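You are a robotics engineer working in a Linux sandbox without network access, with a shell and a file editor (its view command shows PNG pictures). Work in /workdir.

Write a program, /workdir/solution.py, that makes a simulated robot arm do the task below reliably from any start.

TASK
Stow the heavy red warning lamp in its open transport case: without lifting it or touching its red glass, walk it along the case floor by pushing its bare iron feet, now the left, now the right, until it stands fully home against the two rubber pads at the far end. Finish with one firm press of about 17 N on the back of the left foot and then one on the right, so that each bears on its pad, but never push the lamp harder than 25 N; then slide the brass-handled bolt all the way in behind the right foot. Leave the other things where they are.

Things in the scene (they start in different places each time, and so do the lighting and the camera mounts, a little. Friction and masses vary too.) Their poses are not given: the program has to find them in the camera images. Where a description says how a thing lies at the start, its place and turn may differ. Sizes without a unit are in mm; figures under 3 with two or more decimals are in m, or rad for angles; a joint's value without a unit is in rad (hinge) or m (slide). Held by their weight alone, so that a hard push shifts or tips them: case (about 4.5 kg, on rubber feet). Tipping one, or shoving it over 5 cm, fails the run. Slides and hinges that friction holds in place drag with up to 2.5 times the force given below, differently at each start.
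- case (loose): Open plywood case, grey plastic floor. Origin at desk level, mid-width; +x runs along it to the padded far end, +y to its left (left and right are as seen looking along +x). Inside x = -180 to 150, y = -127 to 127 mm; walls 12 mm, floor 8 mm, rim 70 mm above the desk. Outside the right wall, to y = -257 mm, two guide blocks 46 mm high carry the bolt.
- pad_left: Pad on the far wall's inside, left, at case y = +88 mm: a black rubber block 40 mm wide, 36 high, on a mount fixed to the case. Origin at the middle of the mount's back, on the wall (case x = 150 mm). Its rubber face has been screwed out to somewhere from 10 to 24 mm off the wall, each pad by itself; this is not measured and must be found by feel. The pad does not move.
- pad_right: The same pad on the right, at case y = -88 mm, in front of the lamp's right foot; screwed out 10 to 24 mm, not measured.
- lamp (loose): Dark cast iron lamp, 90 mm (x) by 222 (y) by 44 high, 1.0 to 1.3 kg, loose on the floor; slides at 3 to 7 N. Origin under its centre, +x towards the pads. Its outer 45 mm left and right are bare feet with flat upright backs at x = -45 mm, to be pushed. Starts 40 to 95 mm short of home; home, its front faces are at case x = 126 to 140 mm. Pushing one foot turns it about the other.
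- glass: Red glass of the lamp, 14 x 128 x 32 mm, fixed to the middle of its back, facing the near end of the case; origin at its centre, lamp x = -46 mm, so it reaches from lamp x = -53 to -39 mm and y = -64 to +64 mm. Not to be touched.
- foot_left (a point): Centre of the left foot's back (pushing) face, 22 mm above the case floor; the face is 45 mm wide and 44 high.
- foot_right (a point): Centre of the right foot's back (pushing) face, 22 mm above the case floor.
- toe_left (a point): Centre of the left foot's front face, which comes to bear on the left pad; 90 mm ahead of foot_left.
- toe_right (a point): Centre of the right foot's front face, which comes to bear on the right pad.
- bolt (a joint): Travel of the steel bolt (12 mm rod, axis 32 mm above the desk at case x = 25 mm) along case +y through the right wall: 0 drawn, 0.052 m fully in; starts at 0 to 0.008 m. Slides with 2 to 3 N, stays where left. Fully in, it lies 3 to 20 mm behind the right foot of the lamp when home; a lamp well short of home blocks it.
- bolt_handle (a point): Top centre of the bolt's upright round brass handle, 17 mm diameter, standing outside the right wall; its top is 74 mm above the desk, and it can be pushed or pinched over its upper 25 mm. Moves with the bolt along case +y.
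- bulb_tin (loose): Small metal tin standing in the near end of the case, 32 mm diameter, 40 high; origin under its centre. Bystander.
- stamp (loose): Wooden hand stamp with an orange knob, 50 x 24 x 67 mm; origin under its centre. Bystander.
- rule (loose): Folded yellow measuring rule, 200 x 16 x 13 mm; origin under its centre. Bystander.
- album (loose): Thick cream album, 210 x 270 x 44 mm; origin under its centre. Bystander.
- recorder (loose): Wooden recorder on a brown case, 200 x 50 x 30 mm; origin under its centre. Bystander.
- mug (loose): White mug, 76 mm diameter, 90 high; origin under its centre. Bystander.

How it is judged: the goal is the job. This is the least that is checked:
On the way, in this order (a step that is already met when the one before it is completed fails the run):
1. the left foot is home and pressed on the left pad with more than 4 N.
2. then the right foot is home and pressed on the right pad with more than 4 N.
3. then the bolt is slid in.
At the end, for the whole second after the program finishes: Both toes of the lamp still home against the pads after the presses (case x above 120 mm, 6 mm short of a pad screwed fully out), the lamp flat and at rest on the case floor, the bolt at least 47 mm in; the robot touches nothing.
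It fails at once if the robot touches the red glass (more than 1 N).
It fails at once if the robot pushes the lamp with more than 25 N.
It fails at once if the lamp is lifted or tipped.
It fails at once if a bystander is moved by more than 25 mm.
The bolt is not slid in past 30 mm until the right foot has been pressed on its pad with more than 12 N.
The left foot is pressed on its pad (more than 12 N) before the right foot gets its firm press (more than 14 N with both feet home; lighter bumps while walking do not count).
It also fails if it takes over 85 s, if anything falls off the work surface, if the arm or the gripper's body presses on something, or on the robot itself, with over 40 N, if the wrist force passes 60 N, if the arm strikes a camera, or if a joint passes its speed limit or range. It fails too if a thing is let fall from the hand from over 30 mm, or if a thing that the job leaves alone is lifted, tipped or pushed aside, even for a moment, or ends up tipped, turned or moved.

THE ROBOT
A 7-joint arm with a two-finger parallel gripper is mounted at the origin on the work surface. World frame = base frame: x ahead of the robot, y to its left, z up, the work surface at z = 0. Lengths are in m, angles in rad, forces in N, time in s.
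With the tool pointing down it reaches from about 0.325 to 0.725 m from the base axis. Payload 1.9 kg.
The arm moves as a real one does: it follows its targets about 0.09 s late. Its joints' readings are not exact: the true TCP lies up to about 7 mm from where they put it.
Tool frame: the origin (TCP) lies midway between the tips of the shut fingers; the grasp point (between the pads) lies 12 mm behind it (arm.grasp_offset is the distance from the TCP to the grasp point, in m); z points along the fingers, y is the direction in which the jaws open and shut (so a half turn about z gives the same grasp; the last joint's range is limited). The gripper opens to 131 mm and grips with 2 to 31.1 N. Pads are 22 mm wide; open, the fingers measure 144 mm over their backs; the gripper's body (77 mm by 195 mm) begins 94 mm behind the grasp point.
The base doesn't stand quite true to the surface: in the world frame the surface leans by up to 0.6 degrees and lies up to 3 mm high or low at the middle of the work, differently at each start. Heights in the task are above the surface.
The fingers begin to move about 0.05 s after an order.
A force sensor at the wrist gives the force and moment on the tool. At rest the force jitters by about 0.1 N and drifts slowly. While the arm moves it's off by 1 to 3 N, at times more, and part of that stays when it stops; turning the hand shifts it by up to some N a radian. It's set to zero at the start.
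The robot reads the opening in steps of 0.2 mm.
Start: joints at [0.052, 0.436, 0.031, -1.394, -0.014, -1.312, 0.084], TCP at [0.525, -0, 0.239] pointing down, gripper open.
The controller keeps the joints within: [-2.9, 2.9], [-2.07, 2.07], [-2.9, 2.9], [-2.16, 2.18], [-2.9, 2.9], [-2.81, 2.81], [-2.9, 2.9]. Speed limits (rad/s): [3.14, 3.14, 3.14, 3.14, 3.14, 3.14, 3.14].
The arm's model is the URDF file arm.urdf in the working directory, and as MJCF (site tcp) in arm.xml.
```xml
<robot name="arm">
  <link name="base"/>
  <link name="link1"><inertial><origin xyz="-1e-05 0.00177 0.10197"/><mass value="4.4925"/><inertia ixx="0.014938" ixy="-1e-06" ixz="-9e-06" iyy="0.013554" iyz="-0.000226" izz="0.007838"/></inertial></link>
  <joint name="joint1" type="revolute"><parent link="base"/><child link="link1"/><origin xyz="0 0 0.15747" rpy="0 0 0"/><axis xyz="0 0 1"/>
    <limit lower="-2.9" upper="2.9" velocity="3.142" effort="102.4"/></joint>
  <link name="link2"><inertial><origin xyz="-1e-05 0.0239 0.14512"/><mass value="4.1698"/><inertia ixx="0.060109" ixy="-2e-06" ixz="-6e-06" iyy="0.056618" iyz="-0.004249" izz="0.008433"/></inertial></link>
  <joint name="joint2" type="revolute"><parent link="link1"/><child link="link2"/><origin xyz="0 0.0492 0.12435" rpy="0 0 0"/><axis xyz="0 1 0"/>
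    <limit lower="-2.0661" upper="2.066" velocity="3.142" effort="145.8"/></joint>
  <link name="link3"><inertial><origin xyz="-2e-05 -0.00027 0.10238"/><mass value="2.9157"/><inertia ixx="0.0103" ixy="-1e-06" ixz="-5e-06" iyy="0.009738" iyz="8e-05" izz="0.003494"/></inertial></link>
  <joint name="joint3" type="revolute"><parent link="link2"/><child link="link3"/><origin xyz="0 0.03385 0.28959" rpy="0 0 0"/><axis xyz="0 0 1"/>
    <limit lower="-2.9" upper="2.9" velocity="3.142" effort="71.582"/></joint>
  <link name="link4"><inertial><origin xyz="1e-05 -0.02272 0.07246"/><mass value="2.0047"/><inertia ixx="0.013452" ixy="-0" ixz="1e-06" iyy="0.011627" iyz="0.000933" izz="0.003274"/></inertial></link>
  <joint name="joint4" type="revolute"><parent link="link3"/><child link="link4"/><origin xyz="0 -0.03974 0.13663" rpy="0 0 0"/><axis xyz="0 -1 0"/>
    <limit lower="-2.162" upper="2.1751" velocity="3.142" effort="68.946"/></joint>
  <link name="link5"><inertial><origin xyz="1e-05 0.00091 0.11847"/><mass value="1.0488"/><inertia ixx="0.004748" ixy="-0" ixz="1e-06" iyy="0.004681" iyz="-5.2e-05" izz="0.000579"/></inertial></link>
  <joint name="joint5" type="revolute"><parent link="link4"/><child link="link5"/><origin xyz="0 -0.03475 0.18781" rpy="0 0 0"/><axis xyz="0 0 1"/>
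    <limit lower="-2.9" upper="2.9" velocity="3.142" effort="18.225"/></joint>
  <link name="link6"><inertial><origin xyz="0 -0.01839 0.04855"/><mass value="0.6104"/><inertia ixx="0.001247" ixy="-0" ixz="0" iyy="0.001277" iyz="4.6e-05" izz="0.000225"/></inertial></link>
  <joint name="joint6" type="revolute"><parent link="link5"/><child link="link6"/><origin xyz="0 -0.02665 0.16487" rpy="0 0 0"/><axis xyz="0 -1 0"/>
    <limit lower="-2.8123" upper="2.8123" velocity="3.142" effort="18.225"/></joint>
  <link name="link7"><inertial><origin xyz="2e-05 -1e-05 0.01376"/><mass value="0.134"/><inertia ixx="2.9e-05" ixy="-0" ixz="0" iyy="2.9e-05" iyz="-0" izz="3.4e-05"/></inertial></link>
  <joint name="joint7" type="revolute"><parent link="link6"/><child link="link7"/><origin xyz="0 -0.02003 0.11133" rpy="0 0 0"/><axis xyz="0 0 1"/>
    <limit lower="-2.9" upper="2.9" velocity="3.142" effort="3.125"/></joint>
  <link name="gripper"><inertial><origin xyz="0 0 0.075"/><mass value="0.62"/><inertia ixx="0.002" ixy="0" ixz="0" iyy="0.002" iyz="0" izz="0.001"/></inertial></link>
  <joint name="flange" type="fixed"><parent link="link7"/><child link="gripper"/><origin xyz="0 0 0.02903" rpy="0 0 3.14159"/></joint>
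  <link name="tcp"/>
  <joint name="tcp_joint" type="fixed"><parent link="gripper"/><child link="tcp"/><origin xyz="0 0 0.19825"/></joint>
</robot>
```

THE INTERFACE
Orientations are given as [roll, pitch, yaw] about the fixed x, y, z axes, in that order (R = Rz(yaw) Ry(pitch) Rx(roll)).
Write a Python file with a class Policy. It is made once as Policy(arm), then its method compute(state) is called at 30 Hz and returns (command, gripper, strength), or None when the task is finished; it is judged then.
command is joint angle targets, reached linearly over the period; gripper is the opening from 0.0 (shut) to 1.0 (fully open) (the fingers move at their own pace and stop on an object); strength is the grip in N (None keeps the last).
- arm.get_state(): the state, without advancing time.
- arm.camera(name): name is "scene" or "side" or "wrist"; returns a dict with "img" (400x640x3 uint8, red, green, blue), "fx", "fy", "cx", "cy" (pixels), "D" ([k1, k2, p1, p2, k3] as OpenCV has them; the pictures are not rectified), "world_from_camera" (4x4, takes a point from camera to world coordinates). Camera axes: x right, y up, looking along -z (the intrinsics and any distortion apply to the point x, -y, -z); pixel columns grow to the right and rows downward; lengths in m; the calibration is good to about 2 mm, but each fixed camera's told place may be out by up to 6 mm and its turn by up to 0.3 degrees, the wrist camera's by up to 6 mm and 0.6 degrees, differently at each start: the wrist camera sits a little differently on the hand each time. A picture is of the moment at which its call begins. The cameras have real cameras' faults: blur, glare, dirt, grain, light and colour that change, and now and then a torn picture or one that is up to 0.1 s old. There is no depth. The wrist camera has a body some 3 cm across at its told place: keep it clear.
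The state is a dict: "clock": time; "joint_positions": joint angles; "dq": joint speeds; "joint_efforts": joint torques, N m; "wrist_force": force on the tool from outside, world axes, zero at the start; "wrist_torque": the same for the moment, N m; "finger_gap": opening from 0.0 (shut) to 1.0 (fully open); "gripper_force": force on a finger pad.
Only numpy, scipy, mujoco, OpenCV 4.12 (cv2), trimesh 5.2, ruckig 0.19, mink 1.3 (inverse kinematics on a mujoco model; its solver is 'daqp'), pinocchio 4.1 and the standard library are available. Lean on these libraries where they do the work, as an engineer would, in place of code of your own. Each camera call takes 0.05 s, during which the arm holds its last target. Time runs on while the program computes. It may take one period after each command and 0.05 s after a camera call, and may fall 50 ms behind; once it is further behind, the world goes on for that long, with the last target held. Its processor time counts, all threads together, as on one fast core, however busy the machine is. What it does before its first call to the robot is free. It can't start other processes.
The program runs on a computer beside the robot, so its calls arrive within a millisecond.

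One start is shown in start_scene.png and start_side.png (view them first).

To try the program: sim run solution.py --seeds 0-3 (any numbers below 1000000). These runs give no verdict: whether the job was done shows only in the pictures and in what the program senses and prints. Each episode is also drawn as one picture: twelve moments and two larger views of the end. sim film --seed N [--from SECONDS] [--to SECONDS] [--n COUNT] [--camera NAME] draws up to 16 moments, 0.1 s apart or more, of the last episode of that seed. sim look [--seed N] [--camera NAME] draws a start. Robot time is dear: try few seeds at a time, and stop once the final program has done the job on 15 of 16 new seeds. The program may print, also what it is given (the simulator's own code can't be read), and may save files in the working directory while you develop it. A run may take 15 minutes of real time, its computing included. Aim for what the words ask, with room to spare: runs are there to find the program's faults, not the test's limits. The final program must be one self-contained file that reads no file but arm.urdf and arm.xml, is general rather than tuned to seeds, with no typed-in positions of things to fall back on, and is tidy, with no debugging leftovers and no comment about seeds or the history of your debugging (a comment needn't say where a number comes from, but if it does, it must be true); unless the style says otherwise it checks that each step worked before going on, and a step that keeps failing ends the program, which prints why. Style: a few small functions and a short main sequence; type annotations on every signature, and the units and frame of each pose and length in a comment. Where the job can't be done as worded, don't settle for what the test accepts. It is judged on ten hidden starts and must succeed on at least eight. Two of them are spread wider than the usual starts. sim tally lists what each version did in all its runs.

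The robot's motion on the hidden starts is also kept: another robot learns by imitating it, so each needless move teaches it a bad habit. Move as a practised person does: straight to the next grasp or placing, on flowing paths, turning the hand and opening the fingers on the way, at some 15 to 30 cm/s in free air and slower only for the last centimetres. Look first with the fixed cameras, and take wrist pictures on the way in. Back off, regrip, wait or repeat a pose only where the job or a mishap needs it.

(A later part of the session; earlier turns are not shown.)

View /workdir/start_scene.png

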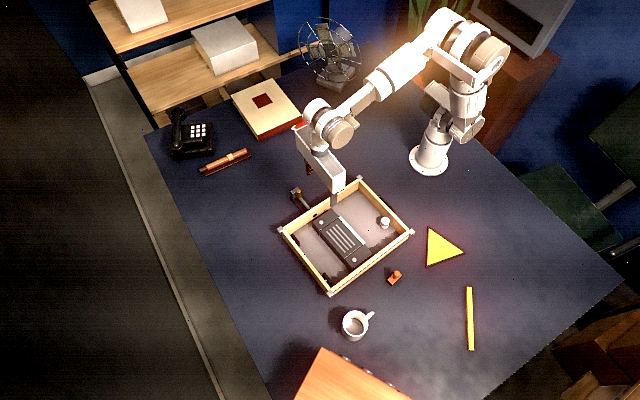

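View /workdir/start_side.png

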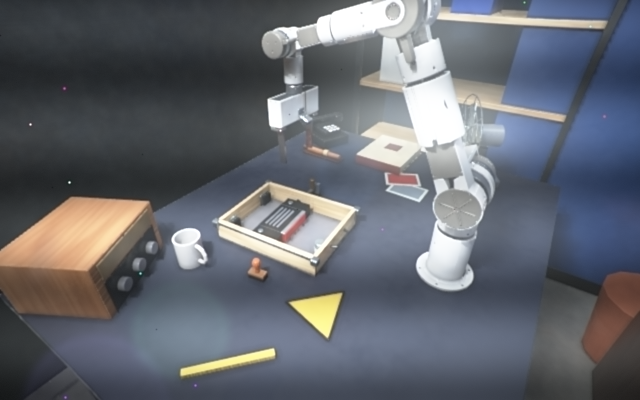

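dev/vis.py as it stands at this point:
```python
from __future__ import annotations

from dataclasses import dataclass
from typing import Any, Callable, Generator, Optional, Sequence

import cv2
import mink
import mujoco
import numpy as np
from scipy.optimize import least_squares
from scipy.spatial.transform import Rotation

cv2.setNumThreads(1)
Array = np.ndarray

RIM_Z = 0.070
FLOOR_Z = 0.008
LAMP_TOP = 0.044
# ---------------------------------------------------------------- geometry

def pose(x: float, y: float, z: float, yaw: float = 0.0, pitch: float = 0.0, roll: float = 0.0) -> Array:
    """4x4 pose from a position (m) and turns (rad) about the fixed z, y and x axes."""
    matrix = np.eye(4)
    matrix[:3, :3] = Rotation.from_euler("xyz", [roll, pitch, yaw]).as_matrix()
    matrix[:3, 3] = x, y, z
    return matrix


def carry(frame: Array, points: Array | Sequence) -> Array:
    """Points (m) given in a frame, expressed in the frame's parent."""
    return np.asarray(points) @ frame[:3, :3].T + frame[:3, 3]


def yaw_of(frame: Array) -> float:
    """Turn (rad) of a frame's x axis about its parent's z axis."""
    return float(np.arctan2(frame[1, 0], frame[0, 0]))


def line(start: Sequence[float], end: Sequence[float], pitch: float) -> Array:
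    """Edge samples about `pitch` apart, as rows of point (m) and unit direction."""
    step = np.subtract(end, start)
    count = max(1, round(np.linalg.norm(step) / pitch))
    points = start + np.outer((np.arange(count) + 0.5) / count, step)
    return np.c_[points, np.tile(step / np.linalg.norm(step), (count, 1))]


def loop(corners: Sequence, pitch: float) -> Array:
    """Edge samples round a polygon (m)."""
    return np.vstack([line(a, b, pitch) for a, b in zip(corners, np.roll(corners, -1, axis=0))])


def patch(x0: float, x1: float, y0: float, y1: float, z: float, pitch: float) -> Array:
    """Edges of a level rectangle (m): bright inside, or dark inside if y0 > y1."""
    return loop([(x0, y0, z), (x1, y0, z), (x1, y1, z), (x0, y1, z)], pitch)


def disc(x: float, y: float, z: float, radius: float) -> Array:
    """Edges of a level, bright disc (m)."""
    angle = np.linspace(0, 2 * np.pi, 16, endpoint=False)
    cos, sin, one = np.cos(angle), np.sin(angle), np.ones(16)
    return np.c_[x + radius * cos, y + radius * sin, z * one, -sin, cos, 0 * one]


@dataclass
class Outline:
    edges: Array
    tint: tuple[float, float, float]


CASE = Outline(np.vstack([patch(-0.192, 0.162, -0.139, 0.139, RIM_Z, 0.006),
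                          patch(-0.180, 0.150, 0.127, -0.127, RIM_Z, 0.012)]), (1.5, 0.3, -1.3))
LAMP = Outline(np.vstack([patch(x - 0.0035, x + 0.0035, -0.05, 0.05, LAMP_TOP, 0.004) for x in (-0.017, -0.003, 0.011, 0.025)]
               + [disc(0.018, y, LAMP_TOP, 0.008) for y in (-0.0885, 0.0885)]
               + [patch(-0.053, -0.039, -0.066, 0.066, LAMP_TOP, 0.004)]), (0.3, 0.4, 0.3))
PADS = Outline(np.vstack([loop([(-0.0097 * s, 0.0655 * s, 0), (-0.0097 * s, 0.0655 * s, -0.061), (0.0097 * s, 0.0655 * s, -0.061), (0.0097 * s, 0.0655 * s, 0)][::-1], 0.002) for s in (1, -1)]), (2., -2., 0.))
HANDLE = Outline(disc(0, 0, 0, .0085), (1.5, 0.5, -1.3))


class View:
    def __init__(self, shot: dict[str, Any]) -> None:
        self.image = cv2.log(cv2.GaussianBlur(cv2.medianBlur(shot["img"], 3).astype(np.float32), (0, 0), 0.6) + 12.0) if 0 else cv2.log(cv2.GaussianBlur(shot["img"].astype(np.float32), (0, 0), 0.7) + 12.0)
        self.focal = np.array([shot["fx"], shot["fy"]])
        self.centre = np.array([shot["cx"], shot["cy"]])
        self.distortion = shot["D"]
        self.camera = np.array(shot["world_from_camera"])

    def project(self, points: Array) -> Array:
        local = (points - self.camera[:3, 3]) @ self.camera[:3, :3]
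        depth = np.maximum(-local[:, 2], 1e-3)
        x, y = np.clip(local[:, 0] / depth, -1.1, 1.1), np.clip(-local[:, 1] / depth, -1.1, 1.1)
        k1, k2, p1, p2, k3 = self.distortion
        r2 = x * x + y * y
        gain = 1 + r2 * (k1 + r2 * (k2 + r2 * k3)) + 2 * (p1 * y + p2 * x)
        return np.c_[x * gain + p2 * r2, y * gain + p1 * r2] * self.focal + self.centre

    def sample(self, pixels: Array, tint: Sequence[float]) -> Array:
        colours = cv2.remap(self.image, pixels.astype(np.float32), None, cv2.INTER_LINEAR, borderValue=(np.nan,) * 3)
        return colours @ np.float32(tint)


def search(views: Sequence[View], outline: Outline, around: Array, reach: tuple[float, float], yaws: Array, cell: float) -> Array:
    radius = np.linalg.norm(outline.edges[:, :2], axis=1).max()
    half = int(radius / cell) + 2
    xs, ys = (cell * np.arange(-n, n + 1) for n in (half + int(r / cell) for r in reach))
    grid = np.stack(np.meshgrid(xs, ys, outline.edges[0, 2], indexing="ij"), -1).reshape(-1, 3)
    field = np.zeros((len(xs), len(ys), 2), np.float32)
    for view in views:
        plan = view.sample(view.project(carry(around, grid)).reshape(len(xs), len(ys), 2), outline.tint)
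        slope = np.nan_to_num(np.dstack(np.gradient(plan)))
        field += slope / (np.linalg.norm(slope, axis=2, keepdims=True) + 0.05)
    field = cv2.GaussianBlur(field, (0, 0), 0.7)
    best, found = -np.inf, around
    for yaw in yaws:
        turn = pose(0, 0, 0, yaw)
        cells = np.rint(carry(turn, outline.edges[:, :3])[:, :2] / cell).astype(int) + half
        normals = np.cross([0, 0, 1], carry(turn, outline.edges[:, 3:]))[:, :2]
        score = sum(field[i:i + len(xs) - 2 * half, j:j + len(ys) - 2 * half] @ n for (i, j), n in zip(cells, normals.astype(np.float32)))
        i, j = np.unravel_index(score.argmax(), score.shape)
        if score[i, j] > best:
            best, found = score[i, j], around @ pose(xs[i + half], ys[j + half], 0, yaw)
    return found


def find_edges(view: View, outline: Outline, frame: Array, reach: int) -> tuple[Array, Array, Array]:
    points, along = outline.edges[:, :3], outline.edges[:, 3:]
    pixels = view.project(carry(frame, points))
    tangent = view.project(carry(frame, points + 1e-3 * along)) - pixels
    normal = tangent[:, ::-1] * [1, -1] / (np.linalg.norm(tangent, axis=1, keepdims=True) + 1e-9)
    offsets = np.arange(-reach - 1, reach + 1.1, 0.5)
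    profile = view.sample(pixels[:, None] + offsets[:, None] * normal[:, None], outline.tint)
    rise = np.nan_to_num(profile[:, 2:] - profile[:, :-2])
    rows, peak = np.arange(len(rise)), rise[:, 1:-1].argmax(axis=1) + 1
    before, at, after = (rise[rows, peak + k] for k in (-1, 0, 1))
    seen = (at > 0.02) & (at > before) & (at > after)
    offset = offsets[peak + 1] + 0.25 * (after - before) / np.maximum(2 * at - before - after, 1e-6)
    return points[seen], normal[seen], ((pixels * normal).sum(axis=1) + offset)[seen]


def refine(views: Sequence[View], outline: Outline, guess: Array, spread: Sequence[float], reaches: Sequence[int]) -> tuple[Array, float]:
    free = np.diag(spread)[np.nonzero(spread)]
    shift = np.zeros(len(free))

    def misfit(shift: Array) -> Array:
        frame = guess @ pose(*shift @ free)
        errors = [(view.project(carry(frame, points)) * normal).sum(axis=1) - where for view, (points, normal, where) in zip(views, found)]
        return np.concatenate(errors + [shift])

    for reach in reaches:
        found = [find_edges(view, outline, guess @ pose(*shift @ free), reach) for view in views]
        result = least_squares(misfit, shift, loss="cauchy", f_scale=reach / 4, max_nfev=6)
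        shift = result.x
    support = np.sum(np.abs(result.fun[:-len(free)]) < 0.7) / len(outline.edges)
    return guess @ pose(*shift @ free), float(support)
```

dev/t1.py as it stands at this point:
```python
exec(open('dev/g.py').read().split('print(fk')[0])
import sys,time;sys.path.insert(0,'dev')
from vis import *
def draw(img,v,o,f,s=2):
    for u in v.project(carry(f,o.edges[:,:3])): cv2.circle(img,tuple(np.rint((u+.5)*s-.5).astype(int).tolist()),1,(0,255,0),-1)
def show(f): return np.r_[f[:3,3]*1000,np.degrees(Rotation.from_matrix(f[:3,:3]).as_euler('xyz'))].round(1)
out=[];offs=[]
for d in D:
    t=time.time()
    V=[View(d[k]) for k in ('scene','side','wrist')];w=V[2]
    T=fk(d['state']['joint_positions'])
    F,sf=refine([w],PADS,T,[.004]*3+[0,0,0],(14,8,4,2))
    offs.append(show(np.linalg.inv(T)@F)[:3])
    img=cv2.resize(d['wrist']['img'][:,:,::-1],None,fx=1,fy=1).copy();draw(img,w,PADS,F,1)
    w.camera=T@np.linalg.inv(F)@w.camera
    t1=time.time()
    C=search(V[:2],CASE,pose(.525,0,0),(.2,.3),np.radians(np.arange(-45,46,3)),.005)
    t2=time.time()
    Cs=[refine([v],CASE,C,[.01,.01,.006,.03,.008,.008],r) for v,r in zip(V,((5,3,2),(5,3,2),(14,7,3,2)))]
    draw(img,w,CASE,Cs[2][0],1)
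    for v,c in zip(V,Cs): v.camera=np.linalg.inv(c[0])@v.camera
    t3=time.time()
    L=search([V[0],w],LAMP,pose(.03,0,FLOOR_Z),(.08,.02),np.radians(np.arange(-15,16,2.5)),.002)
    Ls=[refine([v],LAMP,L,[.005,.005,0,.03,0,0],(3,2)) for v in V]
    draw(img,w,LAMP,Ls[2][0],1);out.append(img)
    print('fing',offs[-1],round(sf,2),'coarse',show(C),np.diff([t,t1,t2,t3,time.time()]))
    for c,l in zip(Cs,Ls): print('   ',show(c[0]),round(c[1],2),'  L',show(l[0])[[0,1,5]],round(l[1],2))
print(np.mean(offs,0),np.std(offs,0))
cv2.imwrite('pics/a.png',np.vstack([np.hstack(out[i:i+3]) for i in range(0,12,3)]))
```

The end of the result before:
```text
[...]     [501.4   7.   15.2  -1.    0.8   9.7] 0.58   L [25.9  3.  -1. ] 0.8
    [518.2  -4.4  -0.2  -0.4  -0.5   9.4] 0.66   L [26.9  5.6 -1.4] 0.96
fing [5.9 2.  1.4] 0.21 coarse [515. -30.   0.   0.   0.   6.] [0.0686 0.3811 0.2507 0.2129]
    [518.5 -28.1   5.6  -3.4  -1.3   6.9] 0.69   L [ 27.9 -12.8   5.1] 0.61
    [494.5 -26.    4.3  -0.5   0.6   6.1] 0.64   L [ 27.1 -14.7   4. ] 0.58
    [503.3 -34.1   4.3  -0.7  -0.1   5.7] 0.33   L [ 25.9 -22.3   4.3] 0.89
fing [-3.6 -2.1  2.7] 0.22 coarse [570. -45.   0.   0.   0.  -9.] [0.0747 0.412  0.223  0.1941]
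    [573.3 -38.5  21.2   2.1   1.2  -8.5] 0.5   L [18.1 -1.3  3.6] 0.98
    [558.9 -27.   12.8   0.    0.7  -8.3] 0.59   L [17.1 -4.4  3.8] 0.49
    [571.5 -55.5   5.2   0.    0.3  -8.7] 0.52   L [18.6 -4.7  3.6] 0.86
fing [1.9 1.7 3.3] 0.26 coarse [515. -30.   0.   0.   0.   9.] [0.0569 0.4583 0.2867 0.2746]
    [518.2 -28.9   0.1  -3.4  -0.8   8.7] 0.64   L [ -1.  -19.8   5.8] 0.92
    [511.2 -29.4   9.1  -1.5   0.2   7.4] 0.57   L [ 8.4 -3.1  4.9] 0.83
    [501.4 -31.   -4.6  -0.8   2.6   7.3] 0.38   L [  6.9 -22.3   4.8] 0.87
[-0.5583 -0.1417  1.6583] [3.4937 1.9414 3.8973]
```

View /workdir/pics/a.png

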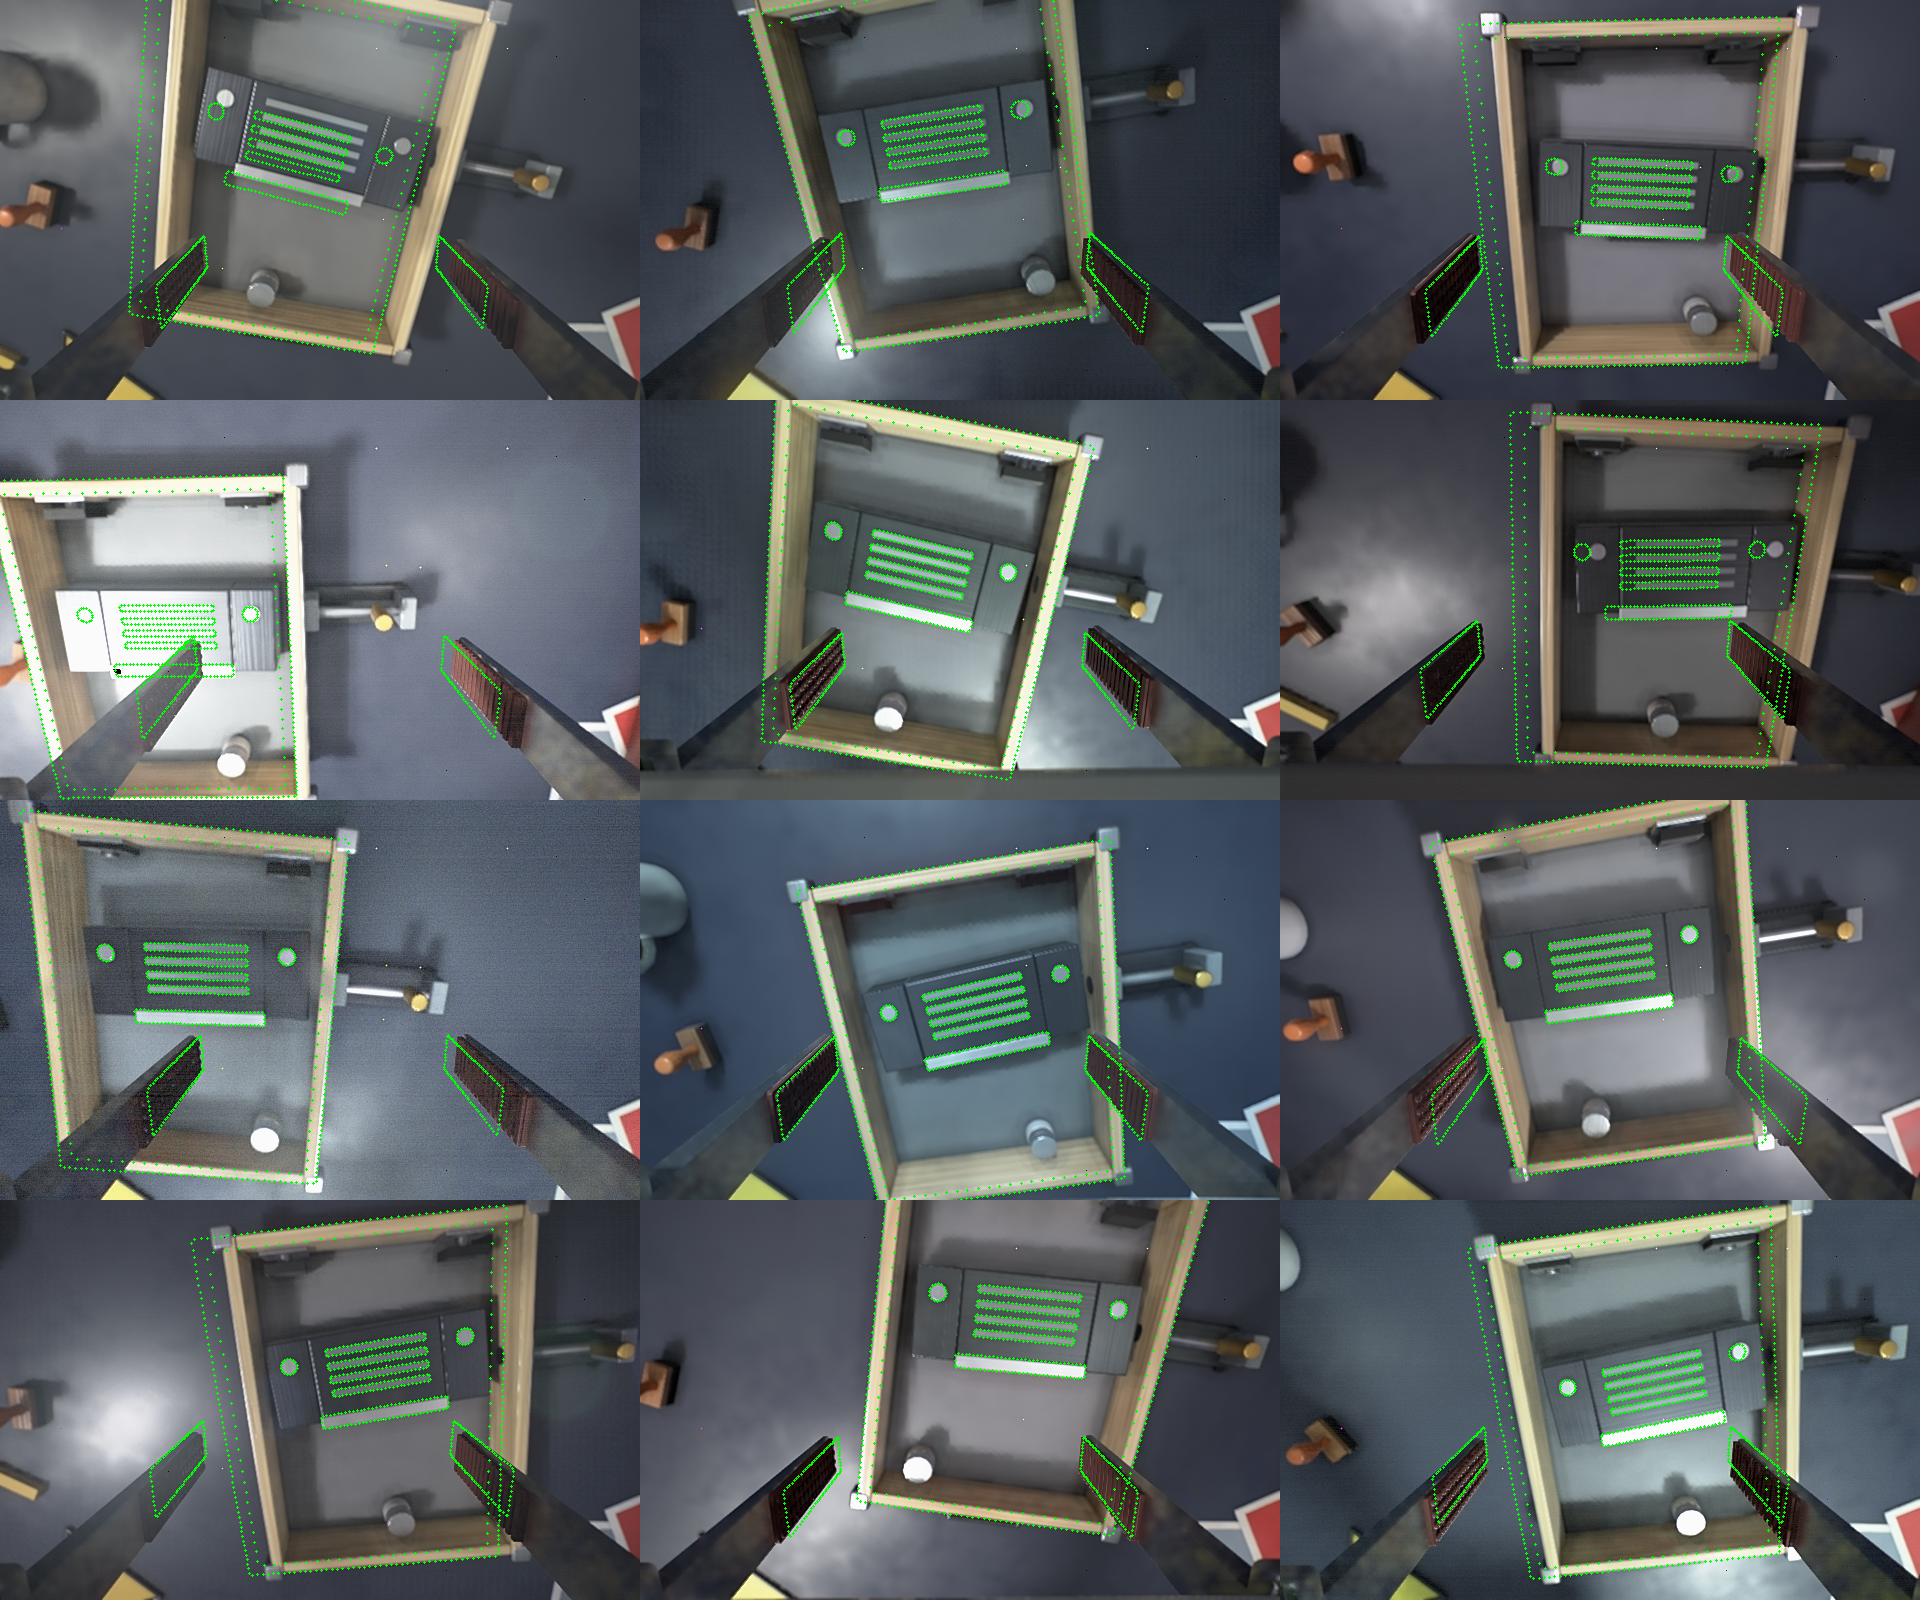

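```bash
cd /workdir; python - <<'E'
s=open('dev/vis.py').read()
s=s[:s.index('@dataclass')]+'''@dataclass
class Outline:
    """Edges of a thing in its own frame. Seen from above, `tint` is higher on each edge's left."""
    edges: Array  # rows of point (m) and unit direction
    tint: Optional[tuple[float, float, float]]  # weights of log R, G, B; None: any change of colour


def case_outline(eye: Array) -> Outline:
    """Where wood meets desk or floor, for a camera at `eye` (m, case frame)."""
    outside = patch(-0.192, 0.162, -0.139, 0.139, RIM_Z, 0.007)
    inside = patch(-0.180, 0.150, 0.127, -0.127, RIM_Z, 0.007)
    for edges, base in ((outside, 0.0), (inside, FLOOR_Z)):
        faces_eye = np.cross(edges[:, 3:], eye - edges[:, :3])[:, 2] < 0
        edges[faces_eye, 2] = base
    return Outline(np.vstack([outside, inside]), (1.5, 0.3, -1.4))


def finger_outline() -> Outline:
    """Pad rims and front silhouettes of the fully open fingers (tool frame)."""
    edges = []
    for y in (0.0655, -0.0655):
        pad = [(0.0097, y, 0.0), (-0.0097, y, 0.0), (-0.0097, y, -0.061), (0.0097, y, -0.061)]
        edges += [line(pad[0], pad[1], 0.0015), line(pad[1], pad[2], 0.003), line(pad[2], pad[3], 0.002)]
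        edges.append(line((0.011, 1.095 * y, -0.002), (0.011, 1.15 * y, -0.085), 0.004))
    return Outline(np.vstack(edges), None)


FINGERS = finger_outline()
RIM = case_outline(np.array([0.0, 0.0, 1.0]))
RIM = Outline(np.vstack([patch(-0.192, 0.162, -0.139, 0.139, RIM_Z, 0.008),
                         patch(-0.180, 0.150, 0.127, -0.127, RIM_Z, 0.016)]), (1.5, 0.3, -1.3))
LAMP = Outline(np.vstack([patch(x - 0.0035, x + 0.0035, -0.05, 0.05, LAMP_TOP, 0.005) for x in (-0.017, -0.003, 0.011, 0.025)]
               + [disc(0.018, y, LAMP_TOP, 0.008) for y in (-0.0885, 0.0885)]
               + [patch(-0.053, -0.039, -0.066, 0.066, LAMP_TOP, 0.004)]), (0.3, 0.4, 0.3))
HANDLE = Outline(disc(0, 0, 0, .0085), (1.5, 0.5, -1.3))


class View:
    """One picture, with its camera's pose (m) in whichever frame the caller works in."""

    def __init__(self, shot: dict[str, Any]) -> None:
        self.image = cv2.log(cv2.GaussianBlur(shot["img"].astype(np.float32), (0, 0), 0.7) + 12.0)
        self.focal = np.array([shot["fx"], shot["fy"]])
        self.centre = np.array([shot["cx"], shot["cy"]])
        self.distortion = shot["D"]
        self.camera = np.array(shot["world_from_camera"])

    def project(self, points: Array) -> Array:
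        """Pixels (column, row) at which points (m) appear."""
        local = (points - self.camera[:3, 3]) @ self.camera[:3, :3]
        depth = np.maximum(-local[..., 2], 1e-3)
        x, y = np.clip(local[..., 0] / depth, -1.1, 1.1), np.clip(-local[..., 1] / depth, -1.1, 1.1)
        k1, k2, p1, p2, k3 = self.distortion
        r2 = x * x + y * y
        gain = 1 + r2 * (k1 + r2 * (k2 + r2 * k3)) + 2 * (p1 * y + p2 * x)
        return np.stack([x * gain + p2 * r2, y * gain + p1 * r2], -1) * self.focal + self.centre

    def normals(self, edges: Array, frame: Array) -> Array:
        """Unit image normals, towards the left, of the edges of a thing at pose `frame`."""
        start, end = (self.project(carry(frame, edges[:, :3] + step * edges[:, 3:])) for step in (0, 1e-3))
        return (end - start)[:, ::-1] * [1, -1] / (np.linalg.norm(end - start, axis=1, keepdims=True) + 1e-9)

    def sample(self, pixels: Array) -> Array:
        """Log colours at a 2-D array of pixels; NaN outside the picture."""
        return cv2.remap(self.image, pixels.astype(np.float32), None, cv2.INTER_LINEAR, borderValue=(np.nan,) * 3)

    def contrast(self, pixels: Array, across: Array, tint: Optional[Sequence[float]]) -> Array:
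        """Rise in tint from pixels - across to pixels + across."""
        change = np.nan_to_num(self.sample(pixels + across) - self.sample(pixels - across))
        if tint is None:
            return np.abs(change.mean(axis=2)) + 2 * np.abs(change[..., 0] - change[..., 1])
        return change @ np.float32(tint)


def search(views: Sequence[View], outline: Outline, around: Array, reach: tuple[float, float],
           yaws: Array, cell: float) -> Array:
    """Best pose of a flat outline on a grid of `cell` (m), within `reach` (m, x and y) of pose `around`."""
    half = int(np.linalg.norm(outline.edges[:, :2], axis=1).max() / cell) + 2
    xs, ys = (cell * np.arange(-n, n + 1) for n in (half + int(r / cell) for r in reach))
    grid = carry(around, np.stack(np.meshgrid(xs, ys, outline.edges[0, 2], indexing="ij"), -1)[:, :, 0])
    field = np.zeros((len(xs), len(ys), 2), np.float32)
    for view in views:
        slope = np.nan_to_num(np.dstack(np.gradient(view.sample(view.project(grid)) @ np.float32(outline.tint))))
        field += slope / (np.linalg.norm(slope, axis=2, keepdims=True) + 0.05)
    windows = np.lib.stride_tricks.sliding_window_view(
        cv2.GaussianBlur(field, (0, 0), 0.7), (len(xs) - 2 * half, len(ys) - 2 * half), axis=(0, 1))
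    scores = []
    for yaw in yaws:
        turn = pose(0, 0, 0, yaw)
        rows, columns = np.rint(carry(turn, outline.edges[:, :3])[:, :2].T / cell).astype(int) + half
        normals = carry(pose(0, 0, 0, yaw + np.pi / 2), outline.edges[:, 3:])[:, :2]
        scores.append(np.tensordot(normals.astype(np.float32), windows[rows, columns], 2))
    k, i, j = np.unravel_index(np.argmax(scores), np.shape(scores))
    return around @ pose(xs[i + half], ys[j + half], 0, yaws[k])


def find_edges(view: View, outline: Outline, frame: Array, reach: int) -> tuple[Array, Array, Array]:
    """Model points (m) with an edge within `reach` pixels, their image normals and the edges' offsets (px)."""
    normals = view.normals(outline.edges, frame)[:, None]
    offsets = np.arange(-reach - 0.5, reach + 0.6, 0.5)
    pixels = view.project(carry(frame, outline.edges[:, :3]))[:, None] + offsets[:, None] * normals
    rise = view.contrast(pixels, 0.7 * normals, outline.tint)
    rows, peak = np.arange(len(rise)), rise[:, 1:-1].argmax(axis=1) + 1
    before, at, after = (rise[rows, peak + k] for k in (-1, 0, 1))
    seen = (at > 0.025) & (at > before) & (at > after)
    offset = offsets[peak] + 0.25 * (after - before) / np.maximum(2 * at - before - after, 1e-6)
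    return outline.edges[seen, :3], normals[seen, 0], offset[seen]


def refine(views: Sequence[View], outline: Outline, guess: Array, spread: Sequence[float],
           reaches: Sequence[int]) -> tuple[Array, float]:
    """Pose that lays the outline on the pictures' edges, and the share of the outline that matched.

    `spread` is the guess's uncertainty: x, y, z (m), yaw, pitch, roll (rad); 0 holds that value fixed.
    """
    free = np.diag(spread)[np.nonzero(spread)]
    shift = np.zeros(len(free))
    for reach in reaches:
        frame = guess @ pose(*shift @ free)
        nudged = [guess @ pose(*(shift @ free + 0.01 * axis)) for axis in free]
        slopes, offsets = [], []
        for view in views:
            points, normals, offset = find_edges(view, outline, frame, reach)
            pixels = view.project(np.array([carry(f, points) for f in [frame] + nudged]))
            slopes.append(100 * ((pixels[1:] - pixels[0]) * normals).sum(axis=2).T)
            offsets.append(offset)
        slopes, offsets, step = np.vstack(slopes), np.concatenate(offsets), np.zeros(len(free))
        for _ in range(8):  # reweighted least squares with the guess as a prior
            weighted = 0.2 * slopes.T / (1 + ((offsets - slopes @ step) / (0.3 * reach)) ** 2)
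            step = np.linalg.solve(weighted @ slopes + np.eye(len(free)), weighted @ offsets - shift)
        shift += step
    matched = np.sum(np.abs(offsets - slopes @ step) < 0.8) / len(outline.edges)
    return guess @ pose(*shift @ free), float(matched)


def locate_fingers(view: View, tool: Array) -> tuple[Array, float]:
    steps = np.linspace(-0.009, 0.009, 13)
    shifts = np.stack(np.meshgrid(steps, steps, steps), -1).reshape(-1, 1, 3)
    pixels = view.project(carry(tool, FINGERS.edges[:, :3] + shifts))
    contrast = view.contrast(pixels, 1.5 * view.normals(FINGERS.edges, tool), None)
    best = shifts[(contrast / (contrast + 0.15)).sum(axis=1).argmax(), 0]
    return refine([view], FINGERS, tool @ pose(*best), (0.002, 0.002, 0.002, 0.005, 0.005, 0.005), (3, 2, 2))
'''
open('dev/vis.py','w').write(s)
s=open('dev/t1.py').read()
s=s.replace("refine([w],PADS,T,[.004]*3+[0,0,0],(14,8,4,2))","locate_fingers(w,T)").replace('PADS','FINGERS').replace("np.linalg.inv(T)@F)[:3]","np.linalg.inv(T)@F)")
s=s.replace("V[:2],CASE","V[:2],RIM")
a=s.index("    Cs=[");b=s.index("    for v,c in zip(V,Cs)")
s=s[:a]+'''    O=[case_outline(carry(np.linalg.inv(C),v.camera[:3,3])) for v in V]
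    Cs=[refine([v],o,C,[.01,.01,.004,.03,.005,.005],(5,3,2)) for v,o in zip(V[:2],O)]
    Cw=search([w],RIM,Cs[0][0],(.024,.024),np.radians([-1,0,1]),.003)
    Cs.append(refine([w],O[2],Cw,[.005,.005,.006,.02,.007,.007],(6,3,2)))
    draw(img,w,O[2],Cs[2][0],1)
'''+s[b:]
open('dev/t1.py','w').write(s)
E
OMP_NUM_THREADS=1 OPENBLAS_NUM_THREADS=1 python dev/t1.py
```

View /workdir/pics/a.png

```text
fing [-4.7  0.2 -5.2 -0.   0.1 -0.1] 0.48 coarse [550.  50.   0.   0.   0.  -9.] [0.2929 0.5245 0.0611 0.0664]
    [537.6  44.6   1.3  -0.   -0.1  -8.8] 0.47   L [27.1  3.7 -5. ] 0.85
    [554.1  50.3   2.9  -0.   -0.2  -9.4] 0.45   L [20.8  3.4 -5.3] 0.33
    [546.6  14.9  -2.4  -0.1  -0.2 -10.3] 0.65   L [22.1  2.6 -4.6] 0.87
fing [-6.1 -7.2  5.7  0.2  0.  -0.2] 0.6 coarse [555.  40.   0.   0.   0.  12.] [0.2109 0.6932 0.1209 0.0924]
    [553.   28.9   0.7   0.1  -0.1  10.5] 0.77   L [16.5  1.2 -0.8] 1.0
    [548.6  26.8  -0.1   0.    0.1  10.8] 0.78   L [11.   2.3 -0.7] 0.88
    [554.7  17.2   8.6   0.1   0.    9.4] 0.6   L [14.7 -0.5 -0.7] 0.88
fing [ 0.1 -0.1 -5.6  0.   0.1  0. ] 0.68 coarse [515. -15.   0.   0.   0.   3.] [0.1266 0.4395 0.0585 0.0569]
    [510.4 -21.1   1.9  -0.   -0.1   2. ] 0.42   L [  7.6 -12.3  -3.2] 0.92
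    [510.  -30.5   7.6  -0.1  -0.3   2. ] 0.7   L [ 3.8  1.7 -3.1] 0.79
    [510.7 -42.7  -1.9  -0.2  -0.6   1.2] 0.76   L [ 7.6 -1.1 -3.5] 0.9
fing [-3.6  1.4 -3.2  0.1  0.  -0.1] 0.45 coarse [460. 175.   0.   0.   0.   3.] [0.1331 0.48   0.066  0.0593]
    [452.5 166.5   3.5   0.1  -0.    1.4] 0.6   L [17.3  0.3 -1.1] 1.0
    [458.3 166.   -1.2   0.1   0.    1.8] 0.76   L [11.9  3.4 -1.7] 0.86
    [463.1 162.4   5.1  -0.   -0.    1. ] 0.55   L [13.7  0.7 -1.7] 0.21
fing [1.  0.2 1.  0.1 0.  0.1] 0.53 coarse [510.  60.   0.   0.   0.  -9.] [0.1201 0.4895 0.0465 0.0532]
    [500.5  56.    4.3  -0.   -0.   -9.4] 0.67   L [25.2 -1.  -3.3] 1.0
    [508.4  59.    3.2  -0.    0.   -9.3] 0.61   L [17.3  1.  -2.9] 0.56
    [511.8  51.4   2.6  -0.1  -0.  -10. ] 0.64   L [23.1 -1.3 -3.4] 0.99
fing [ 3.3  1.5 -0.3 -0.   0.1 -0. ] 0.64 coarse [515. -55.   0.   0.   0.   0.] [0.1101 0.5559 0.0609 0.0592]
    [501.7 -56.5   3.3  -0.   -0.   -0.6] 0.45   L [30.9 -2.9  3. ] 0.81
    [505.1 -68.7   2.9   0.1  -0.   -1.1] 0.7   L [25.3 -0.8  2.8] 0.7
    [504.7 -76.1  -0.3  -0.1  -0.4  -2.1] 0.59   L [28.4 -3.2  3. ] 0.94
fing [-1.   1.7 -7.1  0.1  0.  -0.1] 0.5 coarse [505. 140.   0.   0.   0.  -3.] [0.1234 0.5173 0.0608 0.0587]
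    [498.7 136.7   3.6   0.1   0.   -3.9] 0.82   L [34.  -2.6  3.2] 1.0
    [501.5 140.9   6.9  -0.2  -0.1  -4.2] 0.81   L [29.6 -2.9  2.9] 0.78
    [503.3 134.9   1.2   0.1   0.3  -5. ] 0.64   L [30.8 -5.3  3.3] 0.9
fing [-0.4 -1.5 -4.  -0.1  0.  -0.1] 0.69 coarse [475.  -5.   0.   0.   0.   9.] [0.1265 0.4894 0.0641 0.0638]
    [464.   -8.4   1.9   0.1  -0.1   8.8] 0.53   L [24.1 -1.5  5. ] 0.93
    [475.7  -8.1   3.5   0.1  -0.2   9.4] 0.8   L [20.5 -0.   4.7] 0.84
    [472.7 -13.6   2.2   0.1  -0.3   8.8] 0.76   L [21.7 -4.2  4.4] 0.99
fing [-1.5 -3.  -7.1  0.   0.1  0.1] 0.52 coarse [520. -10.   0.   0.   0.   9.] [0.1191 0.5412 0.0716 0.0669]
    [521.1 -10.6   0.8  -0.1   0.   10.1] 0.8   L [27.6  7.8 -0.7] 0.99
    [514.9 -12.5   3.5  -0.2   0.   10.4] 0.84   L [24.8  7.7 -0.8] 0.82
    [517.8 -12.1  -2.4  -0.4  -0.1   9.6] 0.7   L [26.7  5.9 -1.4] 0.98
fing [-0.7  2.7 -3.9  0.   0.1 -0.1] 0.59 coarse [515. -30.   0.   0.   0.   6.] [0.1327 0.518  0.0662 0.0624]
    [517.  -45.6  -0.4   0.    0.    6.1] 0.44   L [28.   5.8  4.8] 0.57
    [507.3 -40.5  -4.2   0.1   0.2   6.7] 0.76   L [21.8  8.1  4.5] 0.83
    [512.  -60.7   0.3  -0.4  -0.1   5.6] 0.69   L [26.1  5.4  4.3] 0.97
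fing [-3.4 -4.2  0.1  0.   0.  -0. ] 0.59 coarse [570. -45.   0.   0.   0.  -9.] [0.1295 0.522  0.0679 0.0626]
    [564.6 -48.1   1.6   0.1  -0.1  -8.2] 0.53   L [23.3 -2.4  3.5] 1.0
    [573.5 -49.2  -0.4   0.    0.1  -7.8] 0.85   L [15.7 -0.5  2.8] 0.49
    [570.3 -57.9   2.1  -0.2   0.   -8.6] 0.5   L [19.7 -4.6  3.5] 0.88
fing [-5.6  2.  -0.4 -0.2  0.  -0. ] 0.56 coarse [515. -30.   0.   0.   0.   9.] [0.1287 0.5379 0.0676 0.0622]
    [507.  -46.4   1.5   0.1  -0.1   8.2] 0.44   L [12.2 -0.9  5. ] 0.96
    [516.3 -39.5   4.3  -0.1  -0.1   8.3] 0.81   L [8.9 0.3 5. ] 0.88
    [511.9 -50.5  -1.8  -0.4  -0.3   7.3] 0.64   L [10.6 -1.7  4.8] 0.98
[-1.8833 -0.525  -2.5     0.0167  0.0417 -0.0417] [2.7144 2.827  3.6449 0.0986 0.0493 0.0862]
```

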